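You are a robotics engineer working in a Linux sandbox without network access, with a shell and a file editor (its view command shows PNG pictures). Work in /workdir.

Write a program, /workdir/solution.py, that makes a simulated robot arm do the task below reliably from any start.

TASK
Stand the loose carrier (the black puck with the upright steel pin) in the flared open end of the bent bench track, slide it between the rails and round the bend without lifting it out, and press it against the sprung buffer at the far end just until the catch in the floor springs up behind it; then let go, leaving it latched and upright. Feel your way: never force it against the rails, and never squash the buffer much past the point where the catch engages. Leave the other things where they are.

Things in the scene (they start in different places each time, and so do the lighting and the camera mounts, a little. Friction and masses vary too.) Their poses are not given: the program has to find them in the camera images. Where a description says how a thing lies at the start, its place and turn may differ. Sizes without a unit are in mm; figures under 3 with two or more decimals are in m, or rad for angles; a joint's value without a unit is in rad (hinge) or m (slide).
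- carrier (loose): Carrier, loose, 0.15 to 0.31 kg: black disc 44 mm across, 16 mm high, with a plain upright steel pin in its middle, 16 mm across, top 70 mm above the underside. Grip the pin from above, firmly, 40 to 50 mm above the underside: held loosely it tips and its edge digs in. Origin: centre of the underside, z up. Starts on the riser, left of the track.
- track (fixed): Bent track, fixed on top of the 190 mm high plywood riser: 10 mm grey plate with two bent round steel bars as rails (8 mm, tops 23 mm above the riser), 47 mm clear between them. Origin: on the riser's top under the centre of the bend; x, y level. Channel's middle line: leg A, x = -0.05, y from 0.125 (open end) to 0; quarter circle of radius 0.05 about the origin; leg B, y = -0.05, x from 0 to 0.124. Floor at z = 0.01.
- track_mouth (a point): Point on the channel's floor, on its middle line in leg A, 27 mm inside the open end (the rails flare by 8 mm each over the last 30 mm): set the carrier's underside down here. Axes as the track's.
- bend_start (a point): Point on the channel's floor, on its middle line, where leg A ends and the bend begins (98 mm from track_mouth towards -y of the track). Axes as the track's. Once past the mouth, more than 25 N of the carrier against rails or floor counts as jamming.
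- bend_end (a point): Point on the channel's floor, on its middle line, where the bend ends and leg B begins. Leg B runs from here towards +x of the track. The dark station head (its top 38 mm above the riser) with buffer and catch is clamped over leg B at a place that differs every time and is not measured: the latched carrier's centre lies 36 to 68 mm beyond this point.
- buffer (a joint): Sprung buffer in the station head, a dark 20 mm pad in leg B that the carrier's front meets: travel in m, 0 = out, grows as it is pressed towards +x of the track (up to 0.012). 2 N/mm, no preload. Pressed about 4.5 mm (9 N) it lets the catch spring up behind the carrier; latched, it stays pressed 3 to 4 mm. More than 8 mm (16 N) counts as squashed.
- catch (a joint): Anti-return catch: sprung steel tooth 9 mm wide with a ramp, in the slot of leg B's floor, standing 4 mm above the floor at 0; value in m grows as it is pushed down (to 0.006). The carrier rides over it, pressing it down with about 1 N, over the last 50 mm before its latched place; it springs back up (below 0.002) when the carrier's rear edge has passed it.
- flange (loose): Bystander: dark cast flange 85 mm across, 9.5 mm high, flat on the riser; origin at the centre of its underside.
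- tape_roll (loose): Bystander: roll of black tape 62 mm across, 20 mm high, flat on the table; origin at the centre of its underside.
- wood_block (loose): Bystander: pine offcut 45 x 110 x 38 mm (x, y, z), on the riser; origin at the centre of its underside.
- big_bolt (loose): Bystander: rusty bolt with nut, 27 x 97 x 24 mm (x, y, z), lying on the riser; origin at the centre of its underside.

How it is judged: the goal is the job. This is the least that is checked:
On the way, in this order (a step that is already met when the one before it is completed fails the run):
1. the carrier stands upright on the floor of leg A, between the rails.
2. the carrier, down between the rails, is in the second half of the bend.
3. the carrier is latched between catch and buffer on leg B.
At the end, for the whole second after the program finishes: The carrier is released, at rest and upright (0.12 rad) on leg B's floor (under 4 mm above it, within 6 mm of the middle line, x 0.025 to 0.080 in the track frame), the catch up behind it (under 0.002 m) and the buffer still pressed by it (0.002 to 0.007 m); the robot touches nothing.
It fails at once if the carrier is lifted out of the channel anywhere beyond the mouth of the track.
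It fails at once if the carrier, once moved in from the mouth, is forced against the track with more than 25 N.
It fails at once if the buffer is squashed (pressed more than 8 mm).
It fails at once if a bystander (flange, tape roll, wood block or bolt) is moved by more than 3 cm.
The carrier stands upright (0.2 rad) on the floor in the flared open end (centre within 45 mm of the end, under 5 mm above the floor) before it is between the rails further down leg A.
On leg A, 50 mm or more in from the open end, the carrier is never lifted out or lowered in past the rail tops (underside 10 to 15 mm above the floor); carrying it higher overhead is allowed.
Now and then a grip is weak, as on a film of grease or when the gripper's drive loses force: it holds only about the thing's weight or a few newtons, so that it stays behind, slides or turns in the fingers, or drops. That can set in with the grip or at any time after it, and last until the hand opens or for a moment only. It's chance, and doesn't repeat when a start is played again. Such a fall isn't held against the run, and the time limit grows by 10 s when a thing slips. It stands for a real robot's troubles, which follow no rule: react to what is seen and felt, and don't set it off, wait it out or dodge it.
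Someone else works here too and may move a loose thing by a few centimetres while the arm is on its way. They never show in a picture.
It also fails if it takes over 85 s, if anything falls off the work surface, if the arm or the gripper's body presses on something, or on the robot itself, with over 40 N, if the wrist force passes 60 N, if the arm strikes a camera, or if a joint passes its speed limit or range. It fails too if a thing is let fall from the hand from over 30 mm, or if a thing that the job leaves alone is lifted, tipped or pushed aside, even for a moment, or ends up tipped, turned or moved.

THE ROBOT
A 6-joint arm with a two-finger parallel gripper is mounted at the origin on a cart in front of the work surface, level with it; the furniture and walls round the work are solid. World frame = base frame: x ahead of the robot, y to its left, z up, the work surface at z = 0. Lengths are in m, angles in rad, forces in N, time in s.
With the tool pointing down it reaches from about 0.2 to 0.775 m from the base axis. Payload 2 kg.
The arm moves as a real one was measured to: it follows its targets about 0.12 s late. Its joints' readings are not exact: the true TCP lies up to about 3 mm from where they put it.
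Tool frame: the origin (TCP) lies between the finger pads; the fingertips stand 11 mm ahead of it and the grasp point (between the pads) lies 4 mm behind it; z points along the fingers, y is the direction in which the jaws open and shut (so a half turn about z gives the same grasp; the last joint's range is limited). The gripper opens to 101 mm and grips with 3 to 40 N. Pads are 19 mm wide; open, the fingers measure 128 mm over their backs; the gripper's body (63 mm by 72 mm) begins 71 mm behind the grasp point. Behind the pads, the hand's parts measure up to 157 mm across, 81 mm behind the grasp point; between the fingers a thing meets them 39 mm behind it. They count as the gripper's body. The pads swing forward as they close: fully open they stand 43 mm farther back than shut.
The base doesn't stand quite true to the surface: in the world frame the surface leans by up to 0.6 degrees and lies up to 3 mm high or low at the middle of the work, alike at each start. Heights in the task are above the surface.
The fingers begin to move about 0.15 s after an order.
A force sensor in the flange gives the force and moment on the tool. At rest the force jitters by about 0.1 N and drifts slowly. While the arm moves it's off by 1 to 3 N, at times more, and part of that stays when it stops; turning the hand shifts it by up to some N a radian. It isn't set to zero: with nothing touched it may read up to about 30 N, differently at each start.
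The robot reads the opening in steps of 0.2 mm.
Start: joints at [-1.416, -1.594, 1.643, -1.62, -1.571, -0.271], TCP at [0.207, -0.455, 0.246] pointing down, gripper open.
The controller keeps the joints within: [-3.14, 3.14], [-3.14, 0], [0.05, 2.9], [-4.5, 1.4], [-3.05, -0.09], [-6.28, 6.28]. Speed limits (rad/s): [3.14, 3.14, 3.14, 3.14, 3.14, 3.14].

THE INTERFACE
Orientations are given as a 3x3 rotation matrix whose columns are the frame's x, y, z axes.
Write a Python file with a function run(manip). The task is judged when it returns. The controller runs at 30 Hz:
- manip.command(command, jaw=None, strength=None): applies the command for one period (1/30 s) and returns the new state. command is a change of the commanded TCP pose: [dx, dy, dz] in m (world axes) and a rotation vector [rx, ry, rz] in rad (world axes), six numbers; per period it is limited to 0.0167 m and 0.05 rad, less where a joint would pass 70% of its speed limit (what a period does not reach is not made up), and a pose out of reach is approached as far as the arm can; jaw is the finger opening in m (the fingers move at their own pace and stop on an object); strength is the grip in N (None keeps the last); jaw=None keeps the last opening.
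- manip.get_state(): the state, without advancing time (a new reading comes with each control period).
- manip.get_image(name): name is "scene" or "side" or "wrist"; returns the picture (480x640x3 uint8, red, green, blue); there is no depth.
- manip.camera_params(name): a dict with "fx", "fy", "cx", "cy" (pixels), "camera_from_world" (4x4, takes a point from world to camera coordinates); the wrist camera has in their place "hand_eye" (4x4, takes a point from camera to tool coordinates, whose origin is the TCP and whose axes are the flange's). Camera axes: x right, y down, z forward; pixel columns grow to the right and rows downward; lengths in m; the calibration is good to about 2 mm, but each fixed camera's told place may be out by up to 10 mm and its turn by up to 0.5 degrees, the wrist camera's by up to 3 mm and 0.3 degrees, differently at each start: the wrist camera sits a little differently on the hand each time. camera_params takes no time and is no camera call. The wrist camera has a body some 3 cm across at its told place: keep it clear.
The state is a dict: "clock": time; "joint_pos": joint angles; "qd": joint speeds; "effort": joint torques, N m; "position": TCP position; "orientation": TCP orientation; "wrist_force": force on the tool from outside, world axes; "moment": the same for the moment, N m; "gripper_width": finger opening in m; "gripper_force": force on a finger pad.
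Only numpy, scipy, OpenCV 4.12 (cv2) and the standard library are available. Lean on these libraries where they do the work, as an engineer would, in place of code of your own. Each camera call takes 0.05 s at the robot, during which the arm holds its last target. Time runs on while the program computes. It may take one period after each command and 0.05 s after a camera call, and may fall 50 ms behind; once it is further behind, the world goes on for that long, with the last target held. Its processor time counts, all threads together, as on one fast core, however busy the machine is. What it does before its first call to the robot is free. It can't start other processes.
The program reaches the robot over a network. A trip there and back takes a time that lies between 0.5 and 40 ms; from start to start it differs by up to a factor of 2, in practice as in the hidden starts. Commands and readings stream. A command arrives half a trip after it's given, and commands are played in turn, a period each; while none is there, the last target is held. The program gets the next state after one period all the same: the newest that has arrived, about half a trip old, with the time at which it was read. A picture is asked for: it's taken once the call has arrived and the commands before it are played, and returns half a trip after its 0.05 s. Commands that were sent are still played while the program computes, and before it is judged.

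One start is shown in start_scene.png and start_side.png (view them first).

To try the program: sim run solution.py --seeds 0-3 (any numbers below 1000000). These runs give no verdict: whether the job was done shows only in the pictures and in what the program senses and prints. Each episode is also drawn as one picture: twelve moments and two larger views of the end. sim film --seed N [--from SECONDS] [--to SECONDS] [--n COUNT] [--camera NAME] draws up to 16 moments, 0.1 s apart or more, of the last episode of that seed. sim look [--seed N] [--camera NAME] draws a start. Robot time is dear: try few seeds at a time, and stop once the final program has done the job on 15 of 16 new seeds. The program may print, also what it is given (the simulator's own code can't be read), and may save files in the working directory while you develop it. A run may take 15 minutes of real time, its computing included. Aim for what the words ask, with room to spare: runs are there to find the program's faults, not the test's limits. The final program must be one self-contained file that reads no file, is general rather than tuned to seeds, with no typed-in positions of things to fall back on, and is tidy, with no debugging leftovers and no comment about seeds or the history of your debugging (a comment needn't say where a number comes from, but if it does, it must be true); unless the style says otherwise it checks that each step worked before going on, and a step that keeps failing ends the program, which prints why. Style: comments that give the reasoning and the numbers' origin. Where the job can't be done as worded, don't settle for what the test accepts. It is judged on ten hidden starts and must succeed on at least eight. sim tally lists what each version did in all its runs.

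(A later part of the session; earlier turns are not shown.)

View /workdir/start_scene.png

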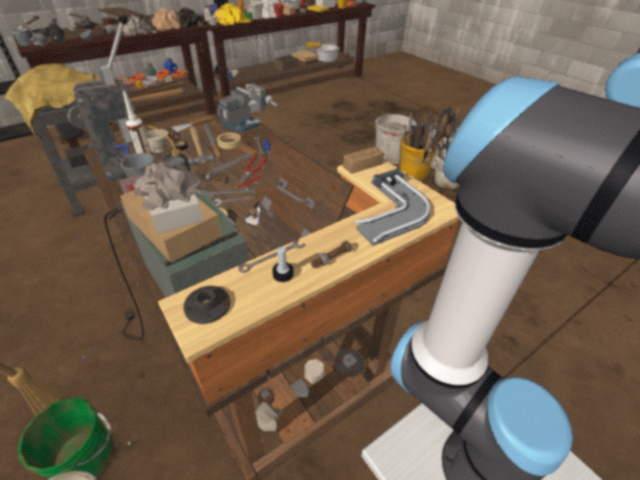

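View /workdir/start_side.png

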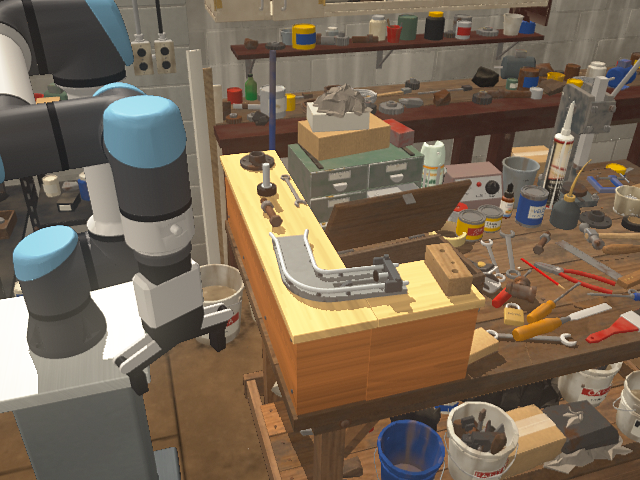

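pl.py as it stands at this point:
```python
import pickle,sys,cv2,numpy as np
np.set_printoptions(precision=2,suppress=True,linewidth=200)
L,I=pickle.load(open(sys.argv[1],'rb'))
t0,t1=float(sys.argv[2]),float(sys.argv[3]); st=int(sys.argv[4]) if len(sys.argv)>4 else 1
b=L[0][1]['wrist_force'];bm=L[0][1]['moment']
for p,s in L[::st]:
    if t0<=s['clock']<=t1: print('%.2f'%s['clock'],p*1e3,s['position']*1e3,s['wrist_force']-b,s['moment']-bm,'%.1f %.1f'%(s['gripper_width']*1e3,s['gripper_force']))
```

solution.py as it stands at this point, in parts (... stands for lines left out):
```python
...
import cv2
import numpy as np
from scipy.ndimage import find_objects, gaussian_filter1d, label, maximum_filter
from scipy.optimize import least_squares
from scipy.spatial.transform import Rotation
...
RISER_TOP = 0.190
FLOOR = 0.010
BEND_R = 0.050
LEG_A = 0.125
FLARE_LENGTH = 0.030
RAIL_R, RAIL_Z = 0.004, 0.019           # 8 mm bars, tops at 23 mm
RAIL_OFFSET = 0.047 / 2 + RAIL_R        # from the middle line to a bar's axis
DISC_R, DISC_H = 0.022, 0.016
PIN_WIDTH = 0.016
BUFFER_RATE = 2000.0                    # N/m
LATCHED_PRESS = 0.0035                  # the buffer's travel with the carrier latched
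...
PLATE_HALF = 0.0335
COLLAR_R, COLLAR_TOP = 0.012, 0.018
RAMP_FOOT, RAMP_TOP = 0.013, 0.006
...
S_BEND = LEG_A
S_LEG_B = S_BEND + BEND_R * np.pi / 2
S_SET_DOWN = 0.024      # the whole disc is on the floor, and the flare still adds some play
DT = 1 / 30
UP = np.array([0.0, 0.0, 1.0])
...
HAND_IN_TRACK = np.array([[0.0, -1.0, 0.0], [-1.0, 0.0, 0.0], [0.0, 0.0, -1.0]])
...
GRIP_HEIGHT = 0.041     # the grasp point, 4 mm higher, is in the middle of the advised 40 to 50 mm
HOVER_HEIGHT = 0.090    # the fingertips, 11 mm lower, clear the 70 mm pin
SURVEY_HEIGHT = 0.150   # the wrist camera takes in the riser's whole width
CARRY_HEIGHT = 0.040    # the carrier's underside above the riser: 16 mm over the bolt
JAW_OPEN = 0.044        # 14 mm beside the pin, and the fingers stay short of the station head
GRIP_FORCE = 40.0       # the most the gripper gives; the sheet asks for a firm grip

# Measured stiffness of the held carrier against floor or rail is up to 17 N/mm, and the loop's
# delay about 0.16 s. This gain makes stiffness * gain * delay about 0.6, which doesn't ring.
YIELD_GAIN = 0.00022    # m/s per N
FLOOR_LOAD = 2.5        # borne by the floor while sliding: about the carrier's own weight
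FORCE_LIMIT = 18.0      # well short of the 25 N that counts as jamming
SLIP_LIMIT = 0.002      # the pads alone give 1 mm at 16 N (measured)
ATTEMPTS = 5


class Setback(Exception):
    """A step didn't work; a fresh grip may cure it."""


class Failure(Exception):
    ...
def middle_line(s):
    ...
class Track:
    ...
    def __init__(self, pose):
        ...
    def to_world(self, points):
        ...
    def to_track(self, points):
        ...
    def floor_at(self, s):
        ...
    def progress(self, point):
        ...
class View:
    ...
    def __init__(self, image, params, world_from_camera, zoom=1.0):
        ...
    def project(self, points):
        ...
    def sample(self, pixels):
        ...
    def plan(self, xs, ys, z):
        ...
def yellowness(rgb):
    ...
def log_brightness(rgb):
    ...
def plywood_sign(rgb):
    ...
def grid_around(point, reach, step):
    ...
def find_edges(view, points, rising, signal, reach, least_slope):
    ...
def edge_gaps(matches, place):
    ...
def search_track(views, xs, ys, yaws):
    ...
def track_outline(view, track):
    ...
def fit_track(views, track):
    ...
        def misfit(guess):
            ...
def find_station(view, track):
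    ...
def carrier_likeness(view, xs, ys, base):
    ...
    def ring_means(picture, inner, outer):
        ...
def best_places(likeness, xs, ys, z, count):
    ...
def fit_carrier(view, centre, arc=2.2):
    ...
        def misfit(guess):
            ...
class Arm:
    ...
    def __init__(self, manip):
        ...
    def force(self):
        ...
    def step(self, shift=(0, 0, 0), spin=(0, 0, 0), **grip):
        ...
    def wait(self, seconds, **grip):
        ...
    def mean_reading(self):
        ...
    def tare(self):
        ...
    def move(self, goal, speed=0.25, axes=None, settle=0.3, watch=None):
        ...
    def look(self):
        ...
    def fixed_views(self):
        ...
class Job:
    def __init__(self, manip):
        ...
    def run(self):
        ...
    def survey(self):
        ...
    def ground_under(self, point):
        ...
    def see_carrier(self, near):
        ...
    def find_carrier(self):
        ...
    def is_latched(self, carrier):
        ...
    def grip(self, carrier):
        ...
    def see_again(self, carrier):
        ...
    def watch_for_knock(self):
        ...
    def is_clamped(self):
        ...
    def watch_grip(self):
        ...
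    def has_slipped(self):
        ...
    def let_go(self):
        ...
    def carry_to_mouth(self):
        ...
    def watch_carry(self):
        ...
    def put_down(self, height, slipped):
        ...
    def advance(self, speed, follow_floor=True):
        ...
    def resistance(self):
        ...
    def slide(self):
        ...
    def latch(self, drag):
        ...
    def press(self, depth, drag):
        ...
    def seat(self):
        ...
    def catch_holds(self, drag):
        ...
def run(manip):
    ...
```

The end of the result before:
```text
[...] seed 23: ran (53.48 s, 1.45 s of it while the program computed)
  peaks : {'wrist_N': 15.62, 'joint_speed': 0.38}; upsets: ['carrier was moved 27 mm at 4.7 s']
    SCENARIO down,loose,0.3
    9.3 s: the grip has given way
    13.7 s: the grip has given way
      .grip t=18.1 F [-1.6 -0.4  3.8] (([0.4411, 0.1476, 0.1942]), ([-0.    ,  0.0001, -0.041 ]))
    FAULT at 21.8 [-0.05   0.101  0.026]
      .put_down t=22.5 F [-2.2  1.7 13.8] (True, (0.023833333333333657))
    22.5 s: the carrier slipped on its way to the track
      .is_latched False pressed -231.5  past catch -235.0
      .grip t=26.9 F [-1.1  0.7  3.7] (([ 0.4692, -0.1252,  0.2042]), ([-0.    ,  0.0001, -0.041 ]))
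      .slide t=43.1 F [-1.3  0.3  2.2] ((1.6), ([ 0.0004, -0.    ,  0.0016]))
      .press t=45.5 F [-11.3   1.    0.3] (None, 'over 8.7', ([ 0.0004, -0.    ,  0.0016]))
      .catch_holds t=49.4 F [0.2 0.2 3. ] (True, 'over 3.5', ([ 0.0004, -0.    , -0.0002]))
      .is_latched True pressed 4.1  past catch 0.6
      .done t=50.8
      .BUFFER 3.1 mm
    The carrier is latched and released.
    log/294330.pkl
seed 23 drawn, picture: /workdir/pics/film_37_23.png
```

```bash
cd /workdir; for a in "302197 8.8 9.9" "302197 13.3 14.4" "302197 17.9 19" "294330 8.6 9.5" "294330 13 13.9"; do set -- $a; echo $a; python3 pl.py log/$1.pkl $2 $3 2 | sed 's/\[[^]]*\] \[[^]]*\]//'; done; python3 pl.py log/302197.pkl 19.6 30 12
```

```text
302197 8.8 9.9
8.84  [ 0.34 -0.02 -0.37] [-0.01 -0.08 -0.08] 43.9 0.0
8.91  [ 0.32  0.11 -0.73] [-0.   -0.08 -0.08] 43.9 0.0
8.97  [ 0.42  0.05 -0.58] [-0.   -0.1  -0.08] 43.6 0.0
9.04  [ 0.3  -0.02 -0.71] [-0.01 -0.09 -0.08] 35.7 0.0
9.11  [ 0.09  0.05 -0.49] [-0.01 -0.08 -0.08] 27.3 0.0
9.18  [-1.56  0.01  0.26] [-0.03  0.44 -0.08] 18.8 0.7
9.24  [-0.4  -0.16  1.45] [-0.05  0.   -0.08] 14.4 34.6
9.31  [-0.01  0.21  2.11] [-0.03 -0.07 -0.08] 14.4 34.7
9.38  [ 0.24 -0.1   1.97] [-0.03 -0.07 -0.08] 14.4 34.7
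9.44  [ 0.58  0.12 -0.78] [-0.   -0.15 -0.08] 15.4 10.4
9.51  [ 0.53  0.13 -0.38] [-0.   -0.12 -0.08] 15.6 7.5
9.57  [ 0.5   0.12 -0.42] [-0.01 -0.13 -0.08] 15.6 7.3
9.73  [ 0.52 -0.02 -0.52] [-0.   -0.13 -0.08] 15.6 7.2
9.80  [ 0.43  0.05 -0.39] [-0.   -0.13 -0.08] 15.6 7.2
9.87  [ 0.24  0.17 -0.28] [-0.02 -0.06 -0.08] 16.1 0.8
302197 13.3 14.4
13.31  [ 0.3   0.67 -0.09] [-0.   -0.08 -0.08] 43.9 0.0
13.38  [0.4  0.27 0.01] [ 0.   -0.08 -0.07] 43.9 0.0
13.44  [ 0.39  0.55 -0.26] [-0.01 -0.08 -0.08] 43.9 0.0
13.51  [ 0.53  0.69 -0.01] [ 0.   -0.08 -0.08] 43.6 0.0
13.57  [ 0.33  0.78 -0.27] [-0.   -0.08 -0.08] 35.7 0.0
13.64  [ 0.48  0.47 -0.15] [-0.01 -0.08 -0.08] 27.3 0.0
13.71  [-1.29  0.21  0.47] [-0.03  0.41 -0.07] 18.8 0.7
13.78  [0.02 0.37 2.07] [-0.04 -0.   -0.08] 14.4 34.6
13.84  [0.09 0.22 2.45] [-0.02 -0.09 -0.08] 14.4 34.7
13.91  [-0.05  0.43  2.6 ] [-0.03 -0.09 -0.08] 14.4 34.7
13.97  [0.11 0.34 2.43] [-0.02 -0.08 -0.08] 14.4 34.7
14.04  [0.4 0.4 2.2] [-0.   -0.17 -0.08] 14.4 34.9
14.11  [0.53 0.44 0.64] [ 0.01 -0.22 -0.08] 15.1 19.8
14.28  [0.63 0.34 0.51] [ 0.01 -0.2  -0.08] 15.1 18.2
14.34  [0.47 0.34 0.74] [ 0.01 -0.2  -0.08] 15.1 18.2
302197 17.9 19
17.94  [ 0.31  0.24 -0.72] [-0.01 -0.07 -0.08] 43.9 0.0
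18.01  [ 0.18  0.34 -0.57] [-0.01 -0.09 -0.07] 43.6 0.0
18.07  [ 0.15  0.3  -0.74] [-0.01 -0.09 -0.08] 35.7 0.0
18.14  [ 0.22  0.31 -0.71] [-0.01 -0.08 -0.08] 27.3 0.0
18.21  [-1.31  0.24  0.31] [-0.04  0.44 -0.07] 18.8 0.7
18.27  [-0.37 -0.1   1.61] [-0.05  0.01 -0.08] 14.4 34.6
18.34  [ 0.18 -0.03  2.34] [-0.03 -0.07 -0.07] 14.4 34.7
18.41  [0.11 0.15 2.17] [-0.03 -0.08 -0.08] 14.4 34.7
18.48  [0.03 0.06 2.28] [-0.03 -0.07 -0.08] 14.4 34.7
18.54  [ 0.18 -0.01  2.13] [-0.03 -0.07 -0.08] 14.4 34.7
18.61  [ 0.2  -0.02  2.17] [-0.03 -0.07 -0.08] 14.4 34.7
18.77  [-0.01  0.07  2.19] [-0.03 -0.08 -0.08] 14.4 34.7
18.84  [ 0.46  0.24 -2.96] [-0.   -0.04 -0.08] 14.4 34.7
18.91  [ 0.33  0.88 -3.77] [-0.02 -0.07 -0.09] 14.4 34.7
18.98  [ 0.57  0.67 -1.94] [-0.   -0.1  -0.07] 14.4 34.7
294330 8.6 9.5
8.63  [-0.05 -1.43  0.21] [ 0.04 -0.01 -0.22] 43.9 0.0
8.70  [-0.11 -1.31  0.03] [ 0.04 -0.02 -0.22] 38.9 0.0
8.77  [-0.18 -1.28  0.34] [ 0.04 -0.01 -0.22] 30.5 0.0
8.83  [-0.04 -1.43  0.2 ] [ 0.03 -0.02 -0.23] 22.1 0.0
8.90  [-2.77 -1.71 11.86] [-0.03  0.99 -0.22] 14.6 29.3
8.97  [-1.61 -1.72  4.32] [ 0.    0.43 -0.23] 14.4 34.6
9.03  [-1.66 -1.58  4.07] [ 0.    0.43 -0.22] 14.4 34.6
9.10  [-0.92 -1.76  3.58] [ 0.    0.24 -0.22] 14.4 34.5
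9.17  [-0.36 -1.24  0.84] [ 0.03  0.02 -0.22] 15.1 15.5
9.23  [-0.41 -1.34  0.92] [ 0.03  0.03 -0.23] 15.4 14.6
9.38  [-0.54 -1.47  1.1 ] [ 0.03  0.04 -0.22] 15.4 14.5
9.45  [-0.36 -1.3   0.97] [ 0.03  0.04 -0.22] 15.4 14.5
294330 13 13.9
13.06  [ 0.46 -0.98 -0.33] [ 0.03  0.01 -0.21] 43.9 0.0
13.12  [ 0.44 -0.97 -0.58] [ 0.03 -0.   -0.21] 38.9 0.0
13.19  [ 0.23 -0.86 -0.4 ] [ 0.04 -0.   -0.2 ] 30.5 0.0
13.26  [ 0.56 -0.99 -0.33] [ 0.04  0.   -0.21] 22.1 0.0
13.32  [-3.2  -1.23 11.68] [-0.04  1.05 -0.2 ] 14.6 29.3
13.39  [-1.49 -1.3   3.99] [ 0.    0.43 -0.21] 14.4 34.6
13.46  [-1.49 -1.09  4.  ] [ 0.    0.43 -0.21] 14.4 34.6
13.53  [-1.1  -1.48  2.71] [ 0.    0.26 -0.22] 14.4 34.6
13.59  [-0.39 -1.23  0.76] [ 0.03  0.11 -0.2 ] 15.4 14.3
13.66  [-0.47 -1.01  0.63] [ 0.02  0.11 -0.21] 15.4 13.3
13.81  [-0.49 -0.94  0.72] [ 0.03  0.12 -0.21] 15.4 13.3
13.88  [-0.62 -0.98  0.97] [ 0.03  0.12 -0.21] 15.4 13.3
19.81 [428.66 190.07 269.57] [428.72 190.07 268.74] [-0.14 -0.27 -2.59] [-0.01 -0.08 -0.07] 14.4 34.7
20.30 [431.99 158.95 269.57] [429.91 178.46 269.52] [-0.28  1.42 -0.3 ] [ 0.06 -0.07 -0.08] 16.4 0.0
20.70 [441.67  68.55 269.57] [437.76 107.8  269.61] [-1.76  0.73 -2.  ] [ 0.02 -0.07 -0.08] 16.4 0.0
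21.10 [453.35 -40.56 269.57] [449.33   0.81 269.54] [ 1.54 -0.49  0.33] [-0.02 -0.07 -0.09] 16.4 0.0
21.50 [ 461.76 -119.09  269.57] [459.33 -94.37 269.55] [ 0.98 -0.32 -0.89] [-0.07 -0.08 -0.08] 16.4 0.0
21.90 [ 463.55 -135.81  269.57] [ 463.44 -134.85  269.5 ] [ 0.85 -0.2  -0.6 ] [-0.06 -0.08 -0.09] 16.4 0.0
22.39 [ 463.55 -135.81  269.07] [ 463.58 -135.79  269.55] [ 1.03 -0.12 -0.78] [-0.02 -0.08 -0.09] 16.4 0.0
22.79 [ 463.55 -135.81  267.07] [ 463.56 -135.82  267.85] [ 0.83  0.4  -0.58] [-0.01 -0.08 -0.09] 16.4 0.0
23.19 [ 463.55 -135.81  265.07] [ 463.55 -135.82  265.82] [ 0.96  0.17 -0.53] [-0.01 -0.08 -0.09] 16.4 0.0
23.59 [ 463.55 -135.81  263.07] [ 463.58 -135.81  263.86] [ 0.42  0.05 -0.67] [-0.01 -0.08 -0.08] 16.4 0.0
23.99 [ 463.55 -135.81  261.07] [ 463.56 -135.81  261.84] [ 0.39  0.27 -0.29] [-0.02 -0.07 -0.08] 16.4 0.0
24.39 [ 463.55 -135.81  259.07] [ 463.56 -135.79  259.83] [ 0.94 -0.12 -0.79] [-0.01 -0.07 -0.09] 16.4 0.0
24.79 [ 463.55 -135.81  257.07] [ 463.57 -135.82  257.84] [ 0.97  0.13 -0.39] [-0.01 -0.07 -0.09] 16.4 0.0
25.19 [ 463.55 -135.81  255.07] [ 463.57 -135.77  255.84] [0.86 0.43 0.05] [-0.01 -0.08 -0.08] 16.4 0.0
25.59 [ 463.55 -135.81  253.07] [ 463.56 -135.81  253.84] [0.28 0.39 0.01] [-0.01 -0.08 -0.08] 16.4 0.0
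25.99 [ 463.55 -135.81  251.07] [ 463.55 -135.81  251.84] [0.27 0.17 0.02] [-0.   -0.07 -0.08] 16.4 0.0
26.39 [ 463.55 -135.81  249.07] [ 463.55 -135.79  249.87] [ 0.64 -0.17 -0.48] [-0.   -0.07 -0.08] 16.4 0.0
26.79 [ 463.55 -135.81  247.07] [ 463.56 -135.81  247.82] [0.91 0.38 0.22] [-0.   -0.07 -0.09] 16.4 0.0
27.19 [ 463.55 -135.81  245.07] [ 463.55 -135.81  245.85] [ 0.37 -0.19 -0.17] [-0.01 -0.07 -0.09] 16.4 0.0
27.59 [ 463.55 -135.81  243.07] [ 463.56 -135.8   243.85] [ 1.02  0.09 -0.27] [-0.01 -0.08 -0.08] 16.4 0.0
27.99 [ 463.55 -135.81  241.07] [ 463.56 -135.8   241.84] [0.54 0.1  0.25] [-0.   -0.08 -0.09] 16.4 0.0
28.39 [ 463.55 -135.81  239.07] [ 463.55 -135.81  239.85] [ 0.2  -0.51 -0.11] [-0.01 -0.07 -0.07] 16.4 0.0
28.79 [ 463.55 -135.81  237.07] [ 463.56 -135.81  237.81] [ 0.36 -0.56 -0.72] [-0.01 -0.08 -0.08] 16.4 0.0
29.19 [ 463.55 -135.81  235.07] [ 463.56 -135.8   235.85] [ 0.48 -0.15 -0.29] [-0.01 -0.07 -0.09] 16.4 0.0
29.59 [ 463.55 -135.81  234.41] [ 463.56 -135.81  234.45] [ 1.    0.36 -0.37] [-0.01 -0.07 -0.09] 24.6 0.0
29.99 [ 463.55 -135.81  236.24] [ 463.57 -135.79  234.39] [ 1.03  0.13 -0.38] [-0.01 -0.08 -0.09] 43.9 0.0
```

```bash
cd /workdir; sed -i 's/^ATTEMPTS = 5/ATTEMPTS = 7            # a clean run takes 41 s and a fresh grip about 5 s more, of the 85 s allowed/' solution.py; sed -n '/^class Job/,$p' solution.py; sim run solution.py --seeds 1000-1007 | sed 's/(forces smoothed[^)]*)//'
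```

```text
class Job:
    def __init__(self, manip):
        self.arm = Arm(manip)
        self.track = None
        self.s_touch = None     # s of the carrier's centre when its front meets the buffer
        self.s_latched = None   # and when its rear is at the catch's holding face
        self.hints = []         # where to look for the carrier, the likeliest first
        self.held = None        # the carrier's underside relative to the TCP
        self.grip_width = None
        self.s = None           # commanded place along the channel
        self.give = None        # what has been yielded to floor and rails so far

    def run(self):
        self.survey()
        for _ in range(ATTEMPTS):
            try:
                carrier = self.find_carrier()
                if self.is_latched(carrier):
                    return
                self.s = self.track.progress(self.grip(carrier))
                if self.s is None:
                    self.carry_to_mouth()
                self.give = self.arm.target + self.held - self.track.floor_at(self.s)[0]
                self.latch(self.slide())
                self.let_go()
                carrier = self.see_carrier(self.hints[0])
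                if carrier is not None and self.is_latched(carrier):
                    return
                raise Setback("the released carrier isn't seen in its latched place")
            except Setback as reason:
                print(f"{self.arm.state['clock']:.1f} s: {reason}")
                self.let_go()
        raise Failure(f"the carrier isn't latched after {ATTEMPTS} attempts")

    # Finding things

    def survey(self):
        """Measure the track and its station, and note where the carrier seems to be."""
        arm = self.arm
        fixed = arm.fixed_views()
        # The hand starts beside the riser, too low to cross what stands on it.
        arm.move(np.r_[arm.target[:2], RISER_TOP + SURVEY_HEIGHT], settle=0)
        # Searched: all the arm can reach ahead of it, with leg B pointing roughly away from it.
        xs, ys = np.arange(0.2, 0.78, 0.004), np.arange(-0.7, 0.7, 0.004)
        rough = search_track(fixed, xs, ys, np.radians(np.arange(-40, 41, 4)))
        for shift in (0.0, -0.015, 0.015):
            # Both views hold the whole track; they lie 70 mm apart sideways and 90 mm in height.
            # Only the searches steer the hand: they keep the given height, which a bad fit may not.
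            arm.move(rough.to_world([0.03, shift - 0.02, 0.18]), axes=rough.axes @ HAND_IN_TRACK)
            high = arm.look()
            nearer = search_track([high], *grid_around(rough.origin, 0.16, 0.002),
                                  rough.pose[3] + np.radians(np.arange(-8, 9, 2)))
            arm.move(nearer.to_world([-0.04, shift - 0.005, 0.09]))
            track, share = fit_track([high, arm.look()], nearer)
            # Bench, arm and camera together may put the height out by some 10 mm.
            if share > 0.7 and abs(track.origin[2] - RISER_TOP) < 0.012:
                self.s_latched = find_station(high, track)
                if self.s_latched is not None:
                    break
        else:
            raise Failure("the track and its station can't be made out")
        self.track, arm.zoom = track, high.zoom
        self.s_touch = self.s_latched - LATCHED_PRESS

        # The carrier starts beyond the open end. The two fixed cameras disagree by up to 25 mm.
        xs, ys = grid_around(track.floor_at(-0.22)[0], 0.22, 0.002)
        scene, side = (carrier_likeness(view, xs, ys, RISER_TOP) for view in fixed)
        # Only places on the riser count. Within 50 mm of the carrier, 40 to 80 % is lit plywood in
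        # the scene camera (measured); the brown floor and bench are much darker.
        plan = fixed[0].plan(xs, ys, RISER_TOP)
        lit_plywood = (plywood_sign(plan) > 0) & (plan[..., 1] > 130)
        on_riser = cv2.blur(lit_plywood.astype(np.float32), (51, 51)) > 0.2
        likeness = np.where(on_riser & (scene > 0), scene + maximum_filter(side, 25), 0)
        self.hints = best_places(likeness, xs, ys, track.origin[2], 3)

    def ground_under(self, point):
        in_channel = self.track.progress(point) is not None
        return np.r_[point[:2], self.track.origin[2] + FLOOR * in_channel]

    def see_carrier(self, near):
        """The upright carrier's underside, if the wrist camera sees it within 0.1 m of `near`."""
        view = self.arm.look()
        xs, ys = grid_around(near, 0.1, 0.0015)
        for place in best_places(carrier_likeness(view, xs, ys, near[2]), xs, ys, near[2], 3):
            # On the channel's floor it stands higher, and so nearer along the line of sight.
            sight = place - view.eye
            on_floor = place + sight * (self.track.origin[2] + FLOOR - place[2]) / sight[2]
            on_riser = place + sight * (self.track.origin[2] - place[2]) / sight[2]
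            in_channel = self.track.progress(on_floor) is not None
            centre, share = fit_carrier(view, on_floor if in_channel else on_riser)
            if share > 0.65:
                return centre
        return None

    def find_carrier(self):
        """Look where the carrier is thought to be, then all along the riser from the open end."""
        arm = self.arm
        sweep = [self.ground_under(self.track.floor_at(s)[0]) for s in (-0.05, -0.17, -0.29)]
        for hint in self.hints + sweep:
            if np.linalg.norm((hint - arm.target)[:2]) < 0.03:
                carrier = self.see_carrier(hint)
                if carrier is not None:
                    return carrier
            arm.move(hint + SURVEY_HEIGHT * UP)
            carrier = self.see_carrier(hint)
            if carrier is not None:
                return carrier
        raise Failure("no upright carrier is to be seen")

    def is_latched(self, carrier):
        """Left alone, the carrier keeps the buffer pressed 3 mm or more only if the catch holds it.

        Friction alone, about 1 N, holds 0.5 mm: the threshold lies half way between the two.
        """
        s = self.track.progress(carrier)
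        return s is not None and s > self.s_latched - 0.0015

    # Gripping

    def grip(self, carrier):
        """Grip the pin and return where the carrier stands.

        It is looked at again above the pin and around it, since someone may have moved it.
        """
        arm = self.arm
        arm.step(jaw=JAW_OPEN, strength=GRIP_FORCE)
        for _ in range(4):
            arm.move(carrier + HOVER_HEIGHT * UP, 0.15)
            carrier = self.see_again(carrier)
            if np.linalg.norm((carrier - arm.target)[:2]) > 0.004:
                continue
            arm.tare()
            arm.move(carrier + GRIP_HEIGHT * UP, 0.07, watch=self.watch_for_knock)
            carrier = self.see_again(carrier)
            if np.linalg.norm((carrier - arm.target)[:2]) < 0.003:
                break
            arm.move(arm.target + (HOVER_HEIGHT - GRIP_HEIGHT) * UP, 0.1, settle=0)
        else:
            raise Setback("the carrier doesn't keep still")
        arm.tare()
        arm.wait(0.8, jaw=0.0)
        self.grip_width = arm.state["gripper_width"]
        # The pads give 1.6 mm at full force (measured).
        if abs(self.grip_width - PIN_WIDTH) > 0.004:
            raise Setback("the fingers didn't close on the pin")
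        carrier, share = fit_carrier(arm.look(), carrier, arc=1.3)
        if share < 0.6:
            raise Setback("the carrier isn't upright between the fingers")
        self.held = carrier - arm.target
        self.watch_grip()
        return carrier

    def see_again(self, carrier):
        carrier = self.see_carrier(carrier)
        if carrier is None:
            raise Setback("the carrier is gone from under the hand")
        return carrier

    def watch_for_knock(self):
        # Three times what the sensor errs by in motion.
        if np.linalg.norm(self.arm.force) > 9:
            raise Setback("the hand ran into something")

    def is_clamped(self):
        """False once the pin has left the pads, levered them apart, or the drive has gone weak."""
        state = self.arm.state
        return (abs(state["gripper_width"] - self.grip_width) < 0.0012
                and state["gripper_force"] > GRIP_FORCE / 2)

    def watch_grip(self):
        if not self.is_clamped():
            raise Setback("the grip has given way")

    def has_slipped(self):
        """Whether the picture shows the carrier elsewhere in the hand than it was gripped."""
        expected = self.arm.state["position"] + self.held
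        seen, share = fit_carrier(self.arm.look(), expected, arc=1.3)
        return share < 0.5 or np.linalg.norm(seen - expected) > SLIP_LIMIT

    def let_go(self):
        """Open and rise clear of the pin."""
        arm = self.arm
        here = self.ground_under(arm.target)
        self.hints = [here] + self.hints[:2]
        self.held = None
        if arm.state["gripper_width"] < JAW_OPEN - 0.002:
            arm.wait(0.6, jaw=JAW_OPEN)
        arm.move(np.r_[here[:2], max(arm.target[2], here[2] + HOVER_HEIGHT)], 0.1)

    # Carrying

    def carry_to_mouth(self):
        arm = self.arm
        standing = arm.target.copy()
        # A weak grip mostly shows in the first millimetres, where a fall does no harm.
        for height in (0.008, CARRY_HEIGHT):
            arm.move(standing + height * UP, 0.07, settle=0.2)
            if self.has_slipped() or not self.is_clamped():
                self.put_down(standing[2], slipped=True)
                raise Setback("the carrier slipped while being lifted")

        self.s = S_SET_DOWN
        seat = self.track.floor_at(self.s)[0] - self.held
        arm.move(np.r_[seat[:2], arm.target[2]], 0.18, watch=self.watch_carry)
        slipped = self.has_slipped() or not self.is_clamped()
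        touched = self.put_down(seat[2], slipped)
        if slipped or self.has_slipped():
            raise Setback("the carrier slipped on its way to the track")
        if not touched:
            raise Setback("the floor wasn't felt")
        if arm.target[2] > seat[2] + 0.005:
            # It can't be let go up there: take it back to where it stood.
            arm.move(np.r_[arm.target[:2], standing[2] + CARRY_HEIGHT], 0.07)
            arm.move(standing + CARRY_HEIGHT * UP, 0.18, watch=self.watch_carry)
            self.put_down(standing[2], slipped=True)
            raise Setback("the carrier came down on a rail")

    def watch_carry(self):
        if self.arm.state["gripper_width"] < PIN_WIDTH / 2:
            raise Setback("the carrier fell out of the hand")

    def put_down(self, height, slipped):
        """Lower the hand until the carrier is felt to stand, which is expected at TCP `height`.

        The way is felt from just above the rails' tops, or from the start if the carrier has
        slipped and may hang lower. At 5 mm/s the arm's lag adds about 8 N. Returns whether the
        carrier was felt to stand.
        """
        arm = self.arm
        if not slipped:
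            arm.move(np.r_[arm.target[:2], height + RAIL_Z + RAIL_R - FLOOR + 0.002], 0.06)
        arm.tare()
        while arm.target[2] > height - 0.005 and arm.state["gripper_width"] > PIN_WIDTH / 2:
            arm.step(-0.005 * DT * UP)
            if arm.force[2] > 2:
                # A true contact stays when the arm rests; the sensor's error in motion mostly goes.
                arm.wait(0.15)
                if (arm.mean_reading() - arm.zero)[2] > 2:
                    return True
        return False

    # Feeling along the channel

    def advance(self, speed, follow_floor=True):
        """Move along the channel for one period, yielding to the rails and to the floor."""
        arm = self.arm
        self.watch_grip()
        force = arm.force
        if np.linalg.norm(force) > FORCE_LIMIT:
            raise Setback(f"the carrier is stuck ({np.linalg.norm(force):.0f} N)")
        self.s += speed * DT
        floor, _, outward = self.track.floor_at(self.s)
        # Sideways, 1.5 N is ignored as the sensor's error.
        sideways = force @ outward - np.clip(force @ outward, -1.5, 1.5)
        self.give = self.give + 2 * YIELD_GAIN * sideways * DT * outward
        if follow_floor:
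            self.give[2] += YIELD_GAIN * (force[2] - FLOOR_LOAD) * DT
        arm.step(floor + self.give - self.held - arm.target)

    def resistance(self):
        return -self.arm.force @ self.track.floor_at(self.s)[1]

    def slide(self):
        """Slide to just short of the buffer; returns the drag felt on the last stretch.

        The catch stops sinking about 1.5 mm above the floor (measured), so the carrier must climb
        the rest of the ramp. That stretch is taken slowly, for the hand to have time to yield.
        """
        tooth = self.s_latched - 2 * DISC_R     # s when the disc's front is at the holding face
        end = self.s_touch - 0.002
        level = self.give[2]
        drags, periods, stalled = [], 0, 0
        while self.s < end:
            on_ramp = tooth - RAMP_FOOT < self.s < tooth - RAMP_TOP + 0.002
            speed = 0.004 if on_ramp else min(0.022, 0.006 + 2 * (end - self.s))
            # Full speed up to the 3 N of drag and sensor error, none from 8 N.
            load = np.linalg.norm(self.arm.force - FLOOR_LOAD * UP)
            ease = np.clip((8 - load) / 5, 0, 1)
            if on_ramp:
                # Friction can hide the ramp's upward push, so the backward push counts as well.
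                self.give[2] += YIELD_GAIN * max(self.resistance() - 3, 0) * DT
            self.advance(speed * ease)
            # The bench's lean makes up to 2 mm over the track's length, the catch 2 mm more.
            self.give[2] = np.clip(self.give[2], level - 0.003, level + 0.004)
            stalled = stalled + 1 if ease < 0.1 else 0
            if stalled * DT > 3:
                raise Setback("the carrier doesn't slide on")
            if self.s > end - 0.015:
                drags.append(self.resistance())
            periods += 1
            if periods % 15 == 0 and self.has_slipped():
                raise Setback("the carrier slipped in the fingers")
        return np.median(drags) if drags else 0.0

    def latch(self, drag):
        """Press the buffer past the 4.5 mm at which the catch springs up, and prove that it has."""
        for depth in (0.0053, 0.0059, 0.0065):
            self.press(depth, drag)
            self.seat()
            if self.catch_holds(drag):
                return
        raise Setback("the catch doesn't hold")

    def press(self, depth, drag):
        """Press until the buffer's force shows `depth`.

        Should the force be misread, the travel ends it: arm and pads give a further 0.2 mm per N
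        (measured), and 1.2 mm is allowed for the error of the buffer's place.
        """
        goal = BUFFER_RATE * depth
        farthest = self.s_touch + depth + 0.0002 * goal + 0.0012
        while self.s < farthest:
            missing = goal + drag - self.resistance()
            if missing < 0.3:
                break
            # Slowing to 1.5 mm/s keeps the overshoot from the arm's lag under 0.3 mm.
            self.advance(np.clip(0.001 * missing, 0.0015, 0.006), follow_floor=False)
        self.arm.wait(0.2)
        if goal + drag - self.resistance() > 3:
            raise Setback("the carrier gives way in the fingers instead of pressing the buffer")

    def seat(self):
        """Bring the carrier down to the floor, now that its rear has left the catch."""
        for _ in range(round(1.5 / DT)):
            if self.arm.force[2] > 6:
                break
            self.give[2] -= 0.002 * DT
            self.advance(0, follow_floor=False)

    def catch_holds(self, drag):
        """Draw back gently: a latched carrier resists before the buffer is all the way out."""
        while self.s > self.s_touch - 0.001:
            self.advance(-0.003)
            # About 1 N of the drag is friction (measured), which now acts the other way; a pull of
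            # 3 N beyond that is the catch.
            if self.resistance() < min(drag, 1.0) - 5:
                # Take the load off again, so that nothing springs when the fingers open.
                for _ in range(round(1 / DT)):
                    self.advance(-YIELD_GAIN * 2 * self.resistance())
                return True
        return False


def run(manip):
    try:
        Job(manip).run()
        print("The carrier is latched and released.")
    except Failure as reason:
        print(f"Giving up: {reason}.")
seed 1000: ran (40.71 s, 0.38 s of it while the program computed)
  peaks : {'wrist_N': 13.04, 'joint_speed': 0.38}; upsets: ['carrier was moved 30 mm at 4.4 s']
  printed:
    The carrier is latched and released.
seed 1001: ran (41.55 s, 0.32 s of it while the program computed)
  peaks : {'wrist_N': 12.9, 'joint_speed': 0.39}; upsets: ['carrier was moved 31 mm at 5.1 s']
  printed:
    The carrier is latched and released.
seed 1002: ran (41.38 s, 0.26 s of it while the program computed)
  peaks : {'wrist_N': 12.77, 'joint_speed': 0.4}
  printed:
    The carrier is latched and released.
seed 1003: ran (43.02 s, 0.33 s of it while the program computed)
  peaks : {'wrist_N': 13.71, 'joint_speed': 0.38}; upsets: ['carrier was moved 34 mm at 4.9 s']
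  printed:
    The carrier is latched and released.
seed 1004: ran (41.68 s, 0.28 s of it while the program computed)
  peaks : {'wrist_N': 12.91, 'joint_speed': 0.39}; upsets: ['carrier was moved 32 mm at 5.0 s']
  printed:
    The carrier is latched and released.
seed 1005: ran (41.94 s, 0.2 s of it while the program computed)
  peaks : {'wrist_N': 13.73, 'joint_speed': 0.38}
  printed:
    The carrier is latched and released.
seed 1006: ran (42.22 s, 0.44 s of it while the program computed)
  peaks : {'wrist_N': 13.77, 'joint_speed': 0.38}; upsets: ['carrier was moved 27 mm at 4.9 s']
  printed:
    The carrier is latched and released.
seed 1007: ran (40.84 s, 0.38 s of it while the program computed)
  peaks : {'wrist_N': 14.1, 'joint_speed': 0.39}; upsets: ['carrier was moved 19 mm at 3.4 s']
  printed:
    The carrier is latched and released.
seed 1000 drawn, picture: /workdir/pics/film_45_1000.png
seed 1001 drawn, picture: /workdir/pics/film_45_1001.png
seed 1002 drawn, picture: /workdir/pics/film_45_1002.png
seed 1003 drawn, picture: /workdir/pics/film_45_1003.png
seed 1004 drawn, picture: /workdir/pics/film_45_1004.png
seed 1005 drawn, picture: /workdir/pics/film_45_1005.png
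seed 1006 drawn, picture: /workdir/pics/film_45_1006.png
seed 1007 drawn, picture: /workdir/pics/film_45_1007.png
8 run
```

```bash
cd /workdir; sim run solution.py --seeds 1008-1015 | sed 's/(forces smoothed[^)]*)//' | grep -v drawn; python3 -c "
import cv2,glob,numpy as np
a=[cv2.imread(glob.glob(f'pics/film_*_{s}.png')[0]) for s in range(1000,1016)]
w=[cv2.resize(i[765:1065,120:460],None,fx=1.4,fy=1.4) for i in a]
cv2.imwrite('v.png',np.vstack([np.hstack(w[i:i+4]) for i in range(0,16,4)]))
w=[cv2.resize(i[775:1025,780:1050],None,fx=1.7,fy=1.7) for i in a]
cv2.imwrite('v2.png',np.vstack([np.hstack(w[i:i+4]) for i in range(0,16,4)]))"
```

View /workdir/v.png

View /workdir/v2.png

```text
seed 1008: ran (42.63 s, 0.48 s of it while the program computed)
  peaks : {'wrist_N': 13.59, 'joint_speed': 0.38}; upsets: ['carrier was moved 19 mm at 5.0 s']
  printed:
    The carrier is latched and released.
seed 1009: ran (40.86 s, 0.47 s of it while the program computed)
  peaks : {'wrist_N': 12.86, 'joint_speed': 0.39}; upsets: ['carrier was moved 32 mm at 4.7 s']
  printed:
    The carrier is latched and released.
seed 1010: ran (42.84 s, 0.4 s of it while the program computed)
  peaks : {'wrist_N': 14.96, 'joint_speed': 0.37}
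  printed:
    The carrier is latched and released.
seed 1011: ran (40.63 s, 0.29 s of it while the program computed)
  peaks : {'wrist_N': 10.94, 'joint_speed': 0.38}; upsets: ['carrier was moved 32 mm at 5.0 s']
  printed:
    The carrier is latched and released.
seed 1012: ran (42.83 s, 0.27 s of it while the program computed)
  peaks : {'wrist_N': 14.42, 'joint_speed': 0.39}
  printed:
    The carrier is latched and released.
seed 1013: ran (41.51 s, 0.26 s of it while the program computed)
  peaks : {'wrist_N': 13.68, 'joint_speed': 0.39}; upsets: ['carrier was moved 30 mm at 4.5 s']
  printed:
    The carrier is latched and released.
seed 1014: ran (40.09 s, 0.23 s of it while the program computed)
  peaks : {'wrist_N': 13.49, 'joint_speed': 0.38}
  printed:
    The carrier is latched and released.
seed 1015: ran (39.59 s, 0.32 s of it while the program computed)
  peaks : {'wrist_N': 12.51, 'joint_speed': 0.41}; upsets: ['carrier was moved 29 mm at 4.7 s']
  printed:
    The carrier is latched and released.
8 run
```

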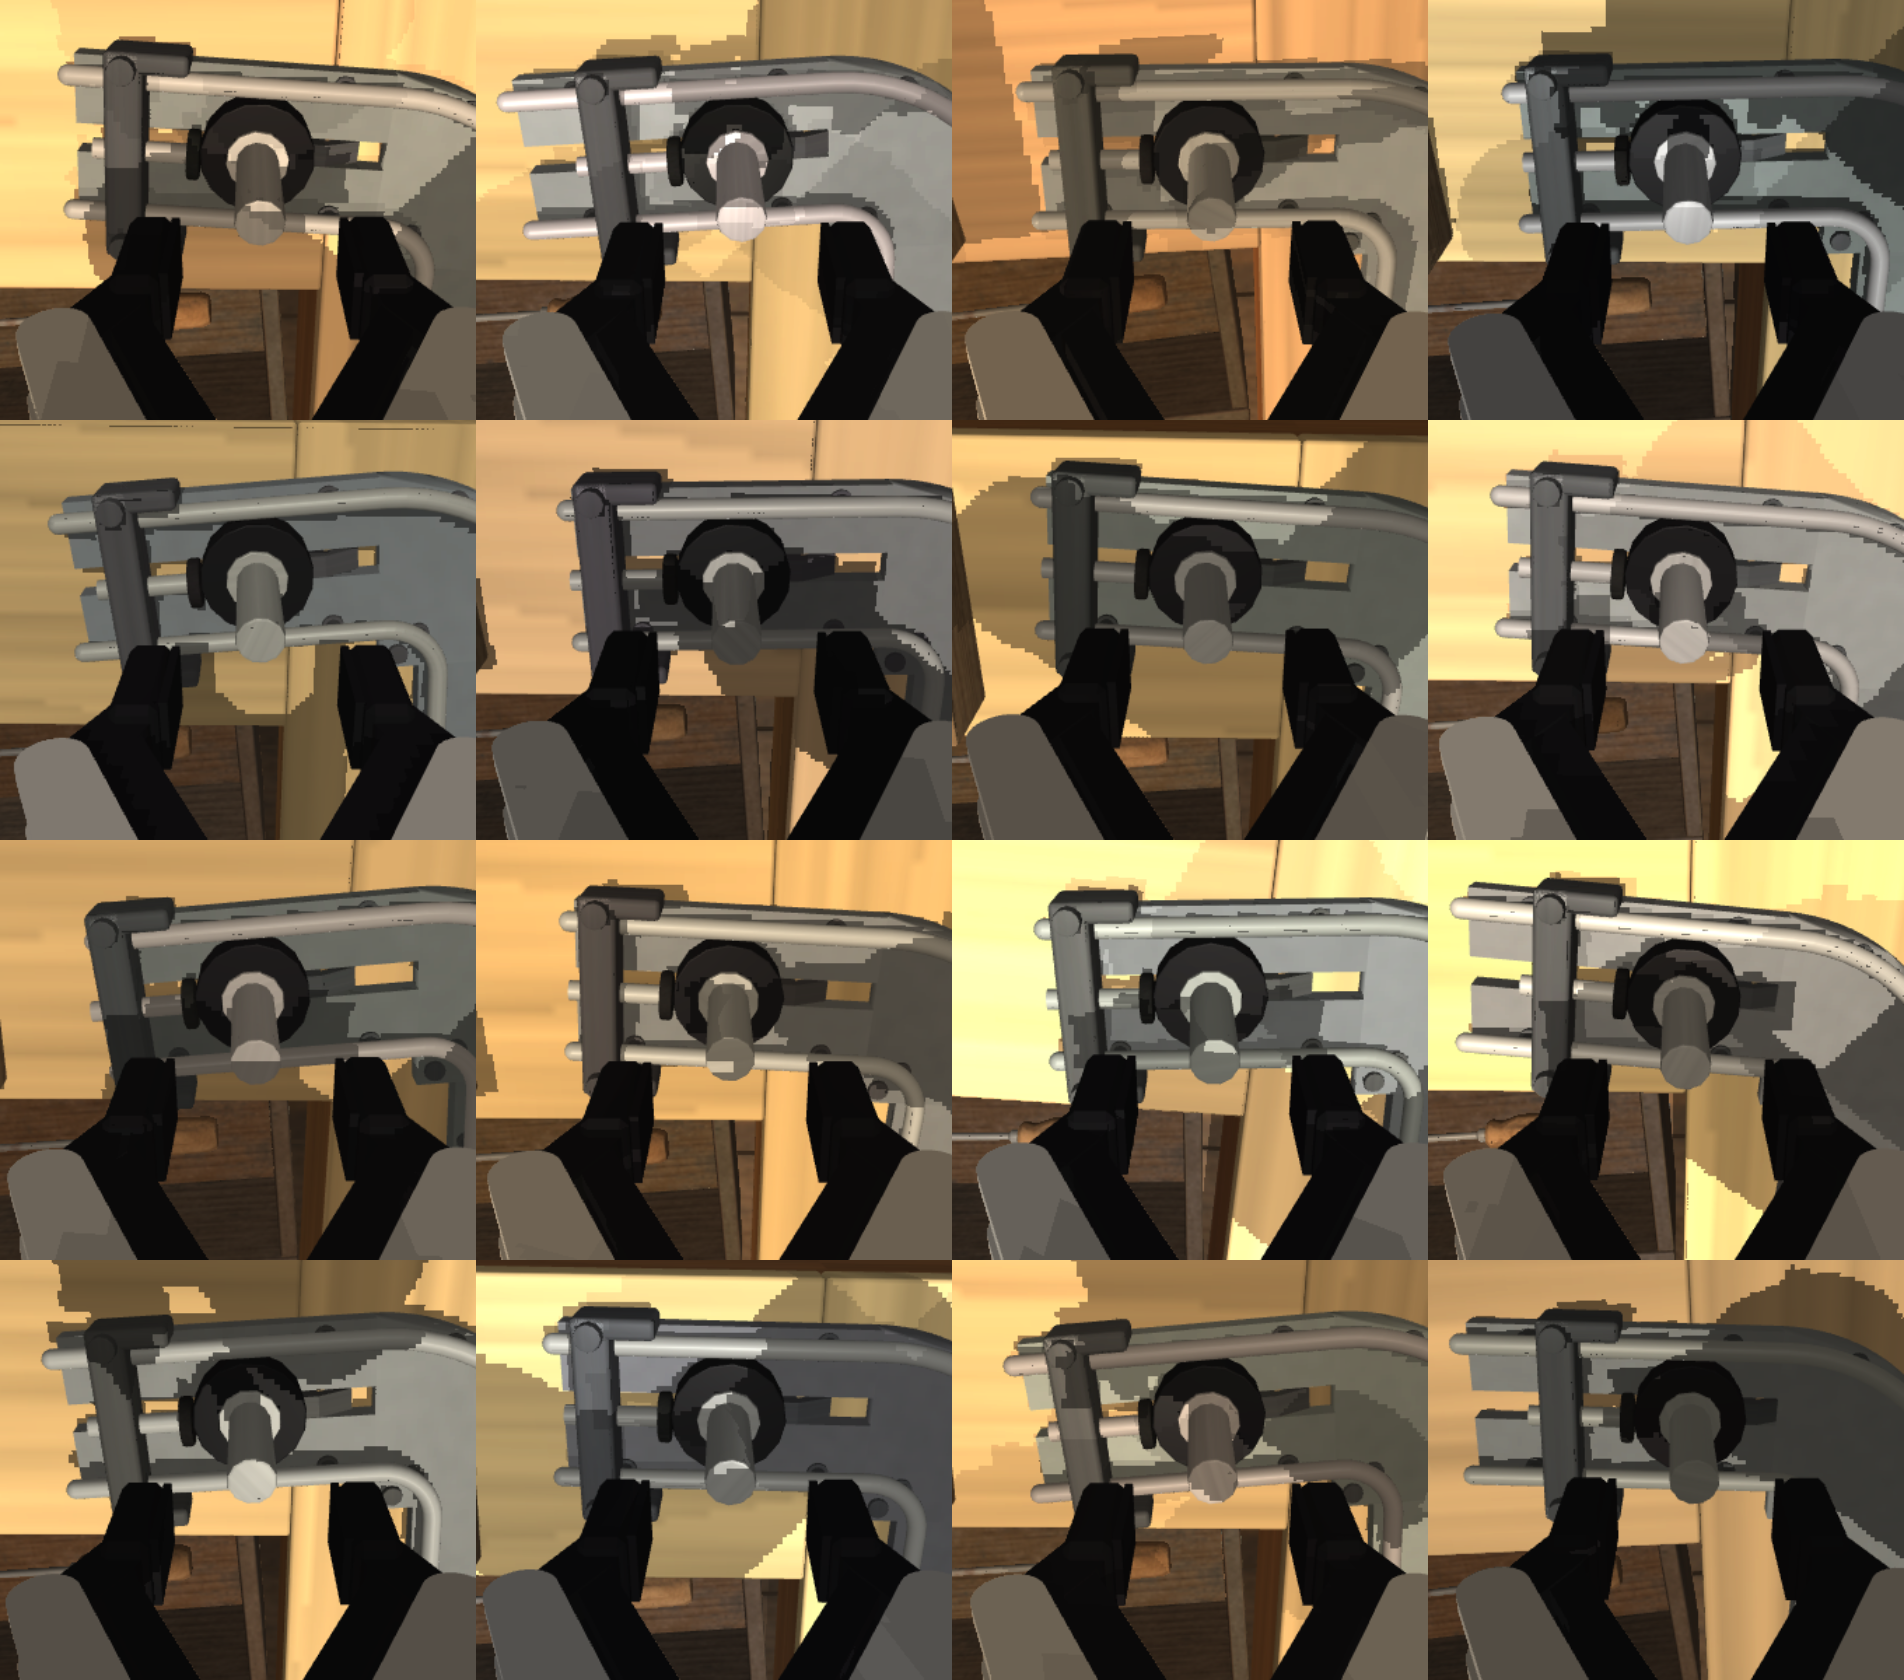

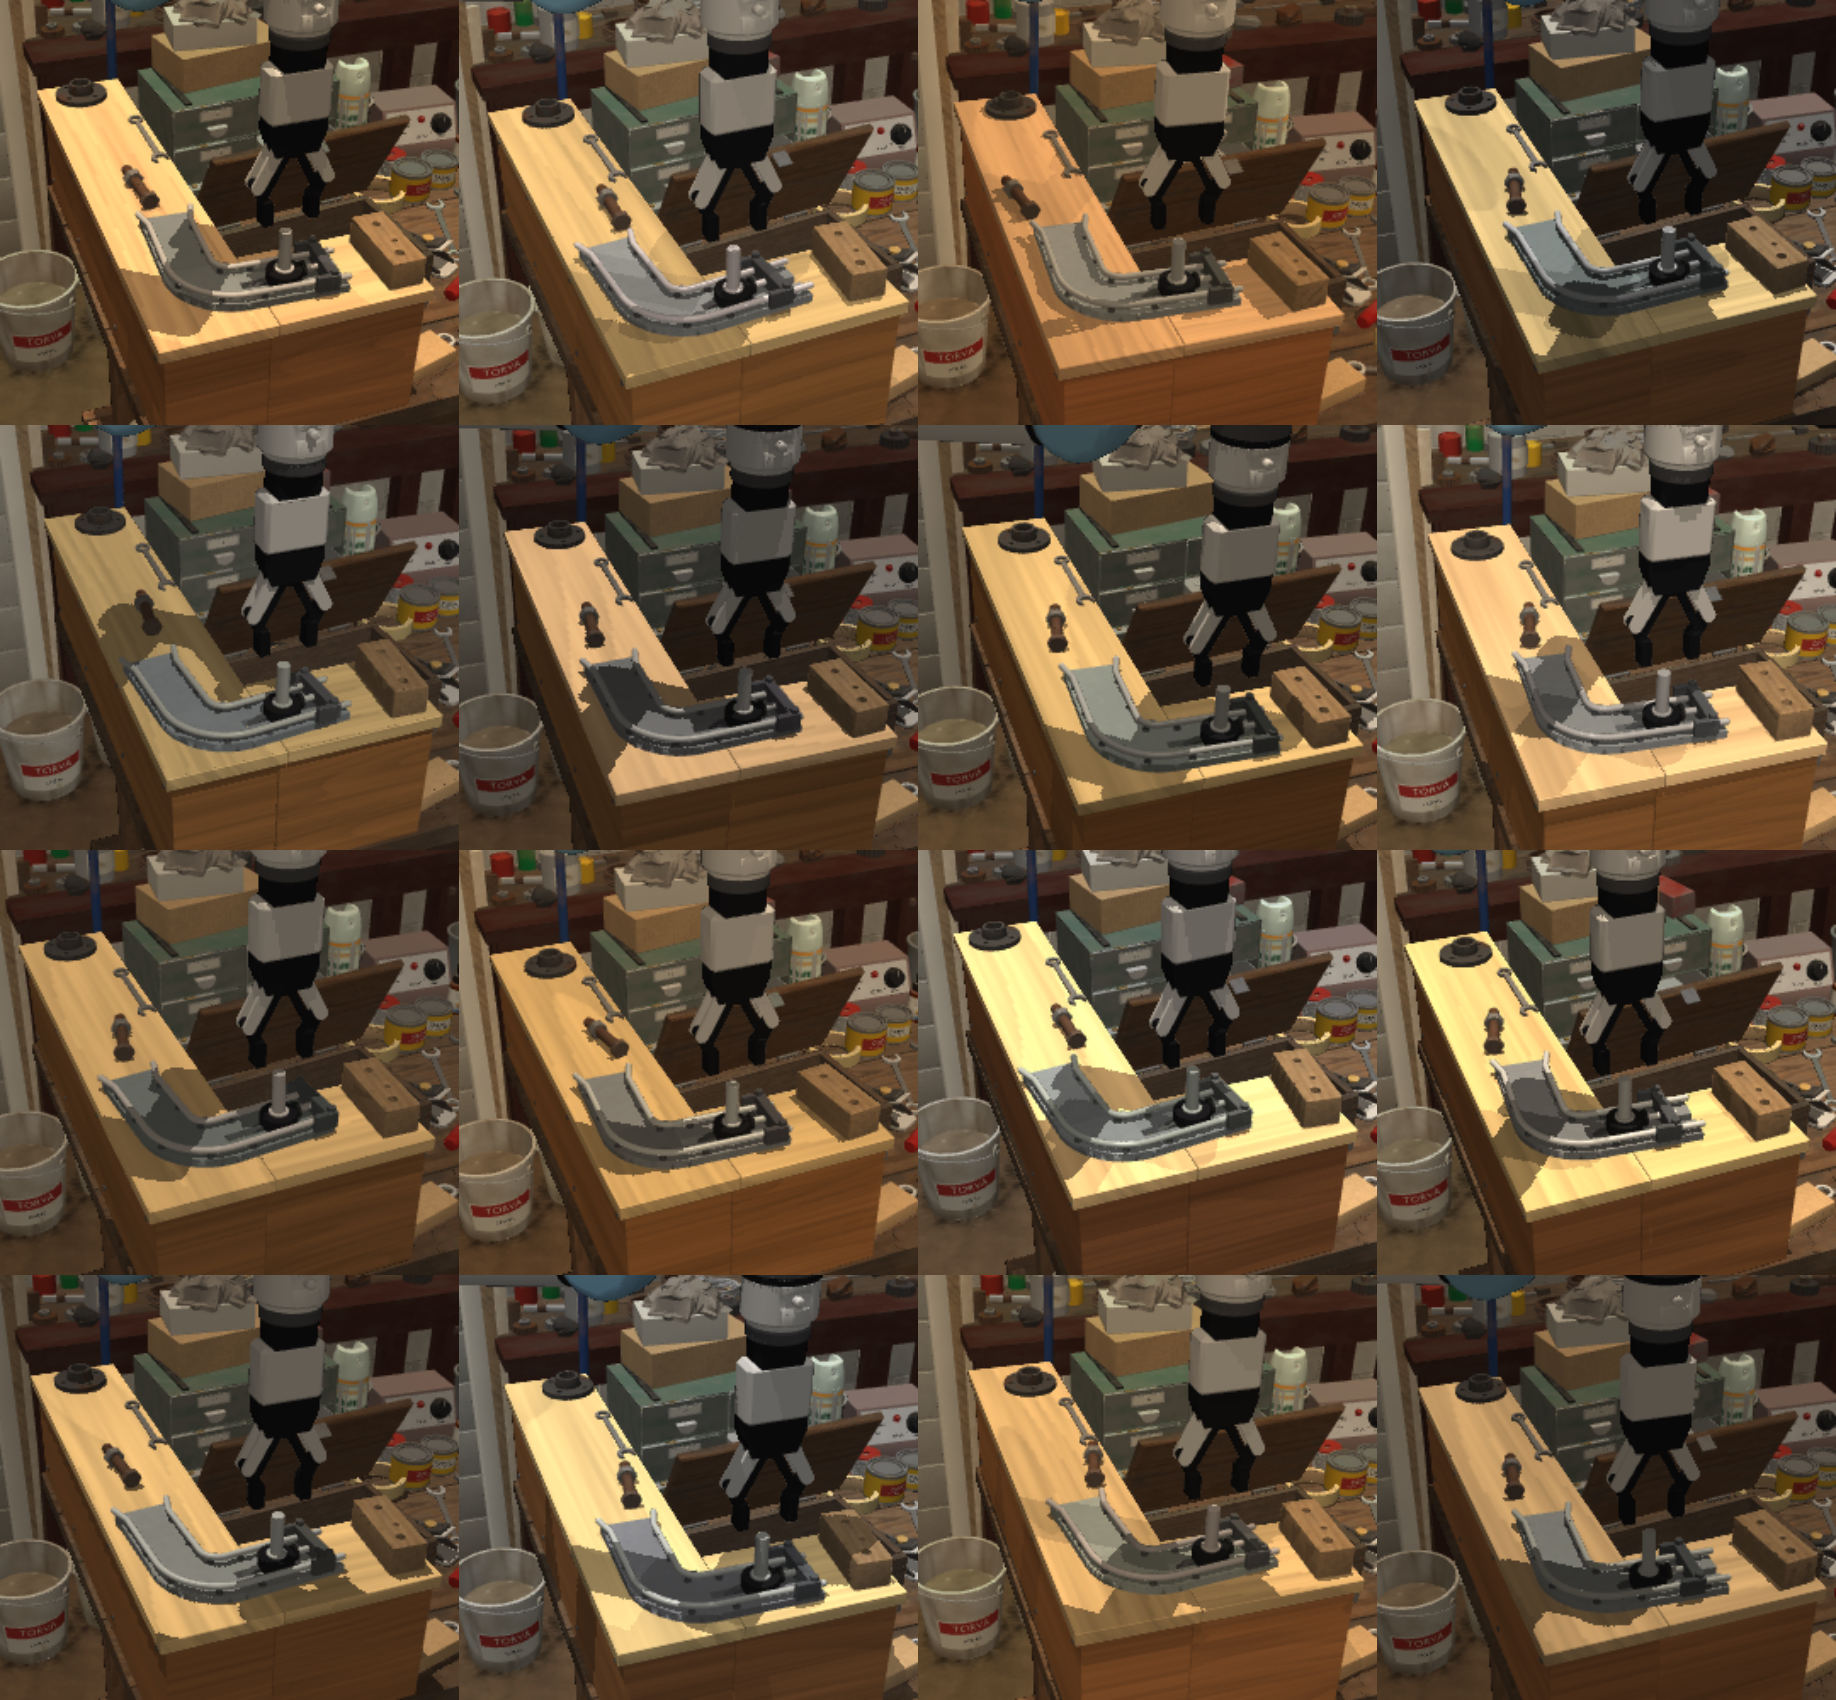

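```bash
cd /workdir; sim tally | cut -c1-200; mkdir -p dev; mv *.py *.sh scen.txt v.png v2.png d log dev/; mv dev/solution.py .; rm -rf __pycache__; ls; grep -n -i -E "seed|open\(|pickle" solution.py
```

```text
version 1, probe.py: 2 runs, on seeds 0-1; peak wrist force 0 N, highest fall 0 mm, largest shift of a thing to be left alone 0 mm
version 2, probe.py: 4 runs, on seeds 2-5; peak wrist force 1 N, highest fall 0 mm, largest shift of a thing to be left alone 0 mm
version 3, dev.py: 2 runs, on seeds 3-4; peak wrist force 26 N, highest fall 0 mm, largest shift of a thing to be left alone 0 mm
version 4, dev.py: 2 runs, on seeds 3-4; peak wrist force 14 N, highest fall 0 mm, largest shift of a thing to be left alone 0 mm
version 5, dev.py: 8 runs, on seeds 10-17; peak wrist force 60 N, highest fall 0 mm, largest shift of a thing to be left alone 0 mm
version 6, dev.py: 10 runs, on seeds 12-13,18-25; peak wrist force 14 N, highest fall 0 mm, largest shift of a thing to be left alone 0 mm
version 7, devf.py: 5 runs, on seeds 10-11,14-15,17; peak wrist force 15 N, highest fall 9 mm, largest shift of a thing to be left alone 0 mm
version 8, devf.py: 4 runs, on seeds 15,19,21,23; peak wrist force 16 N, highest fall 28 mm, largest shift of a thing to be left alone 0 mm
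version 9, solution.py as it stands: 16 runs, on seeds 1000-1015; peak wrist force 15 N, highest fall 0 mm, largest shift of a thing to be left alone 0 mm
dev
pics
solution.py
start_scene.png
start_side.png
```

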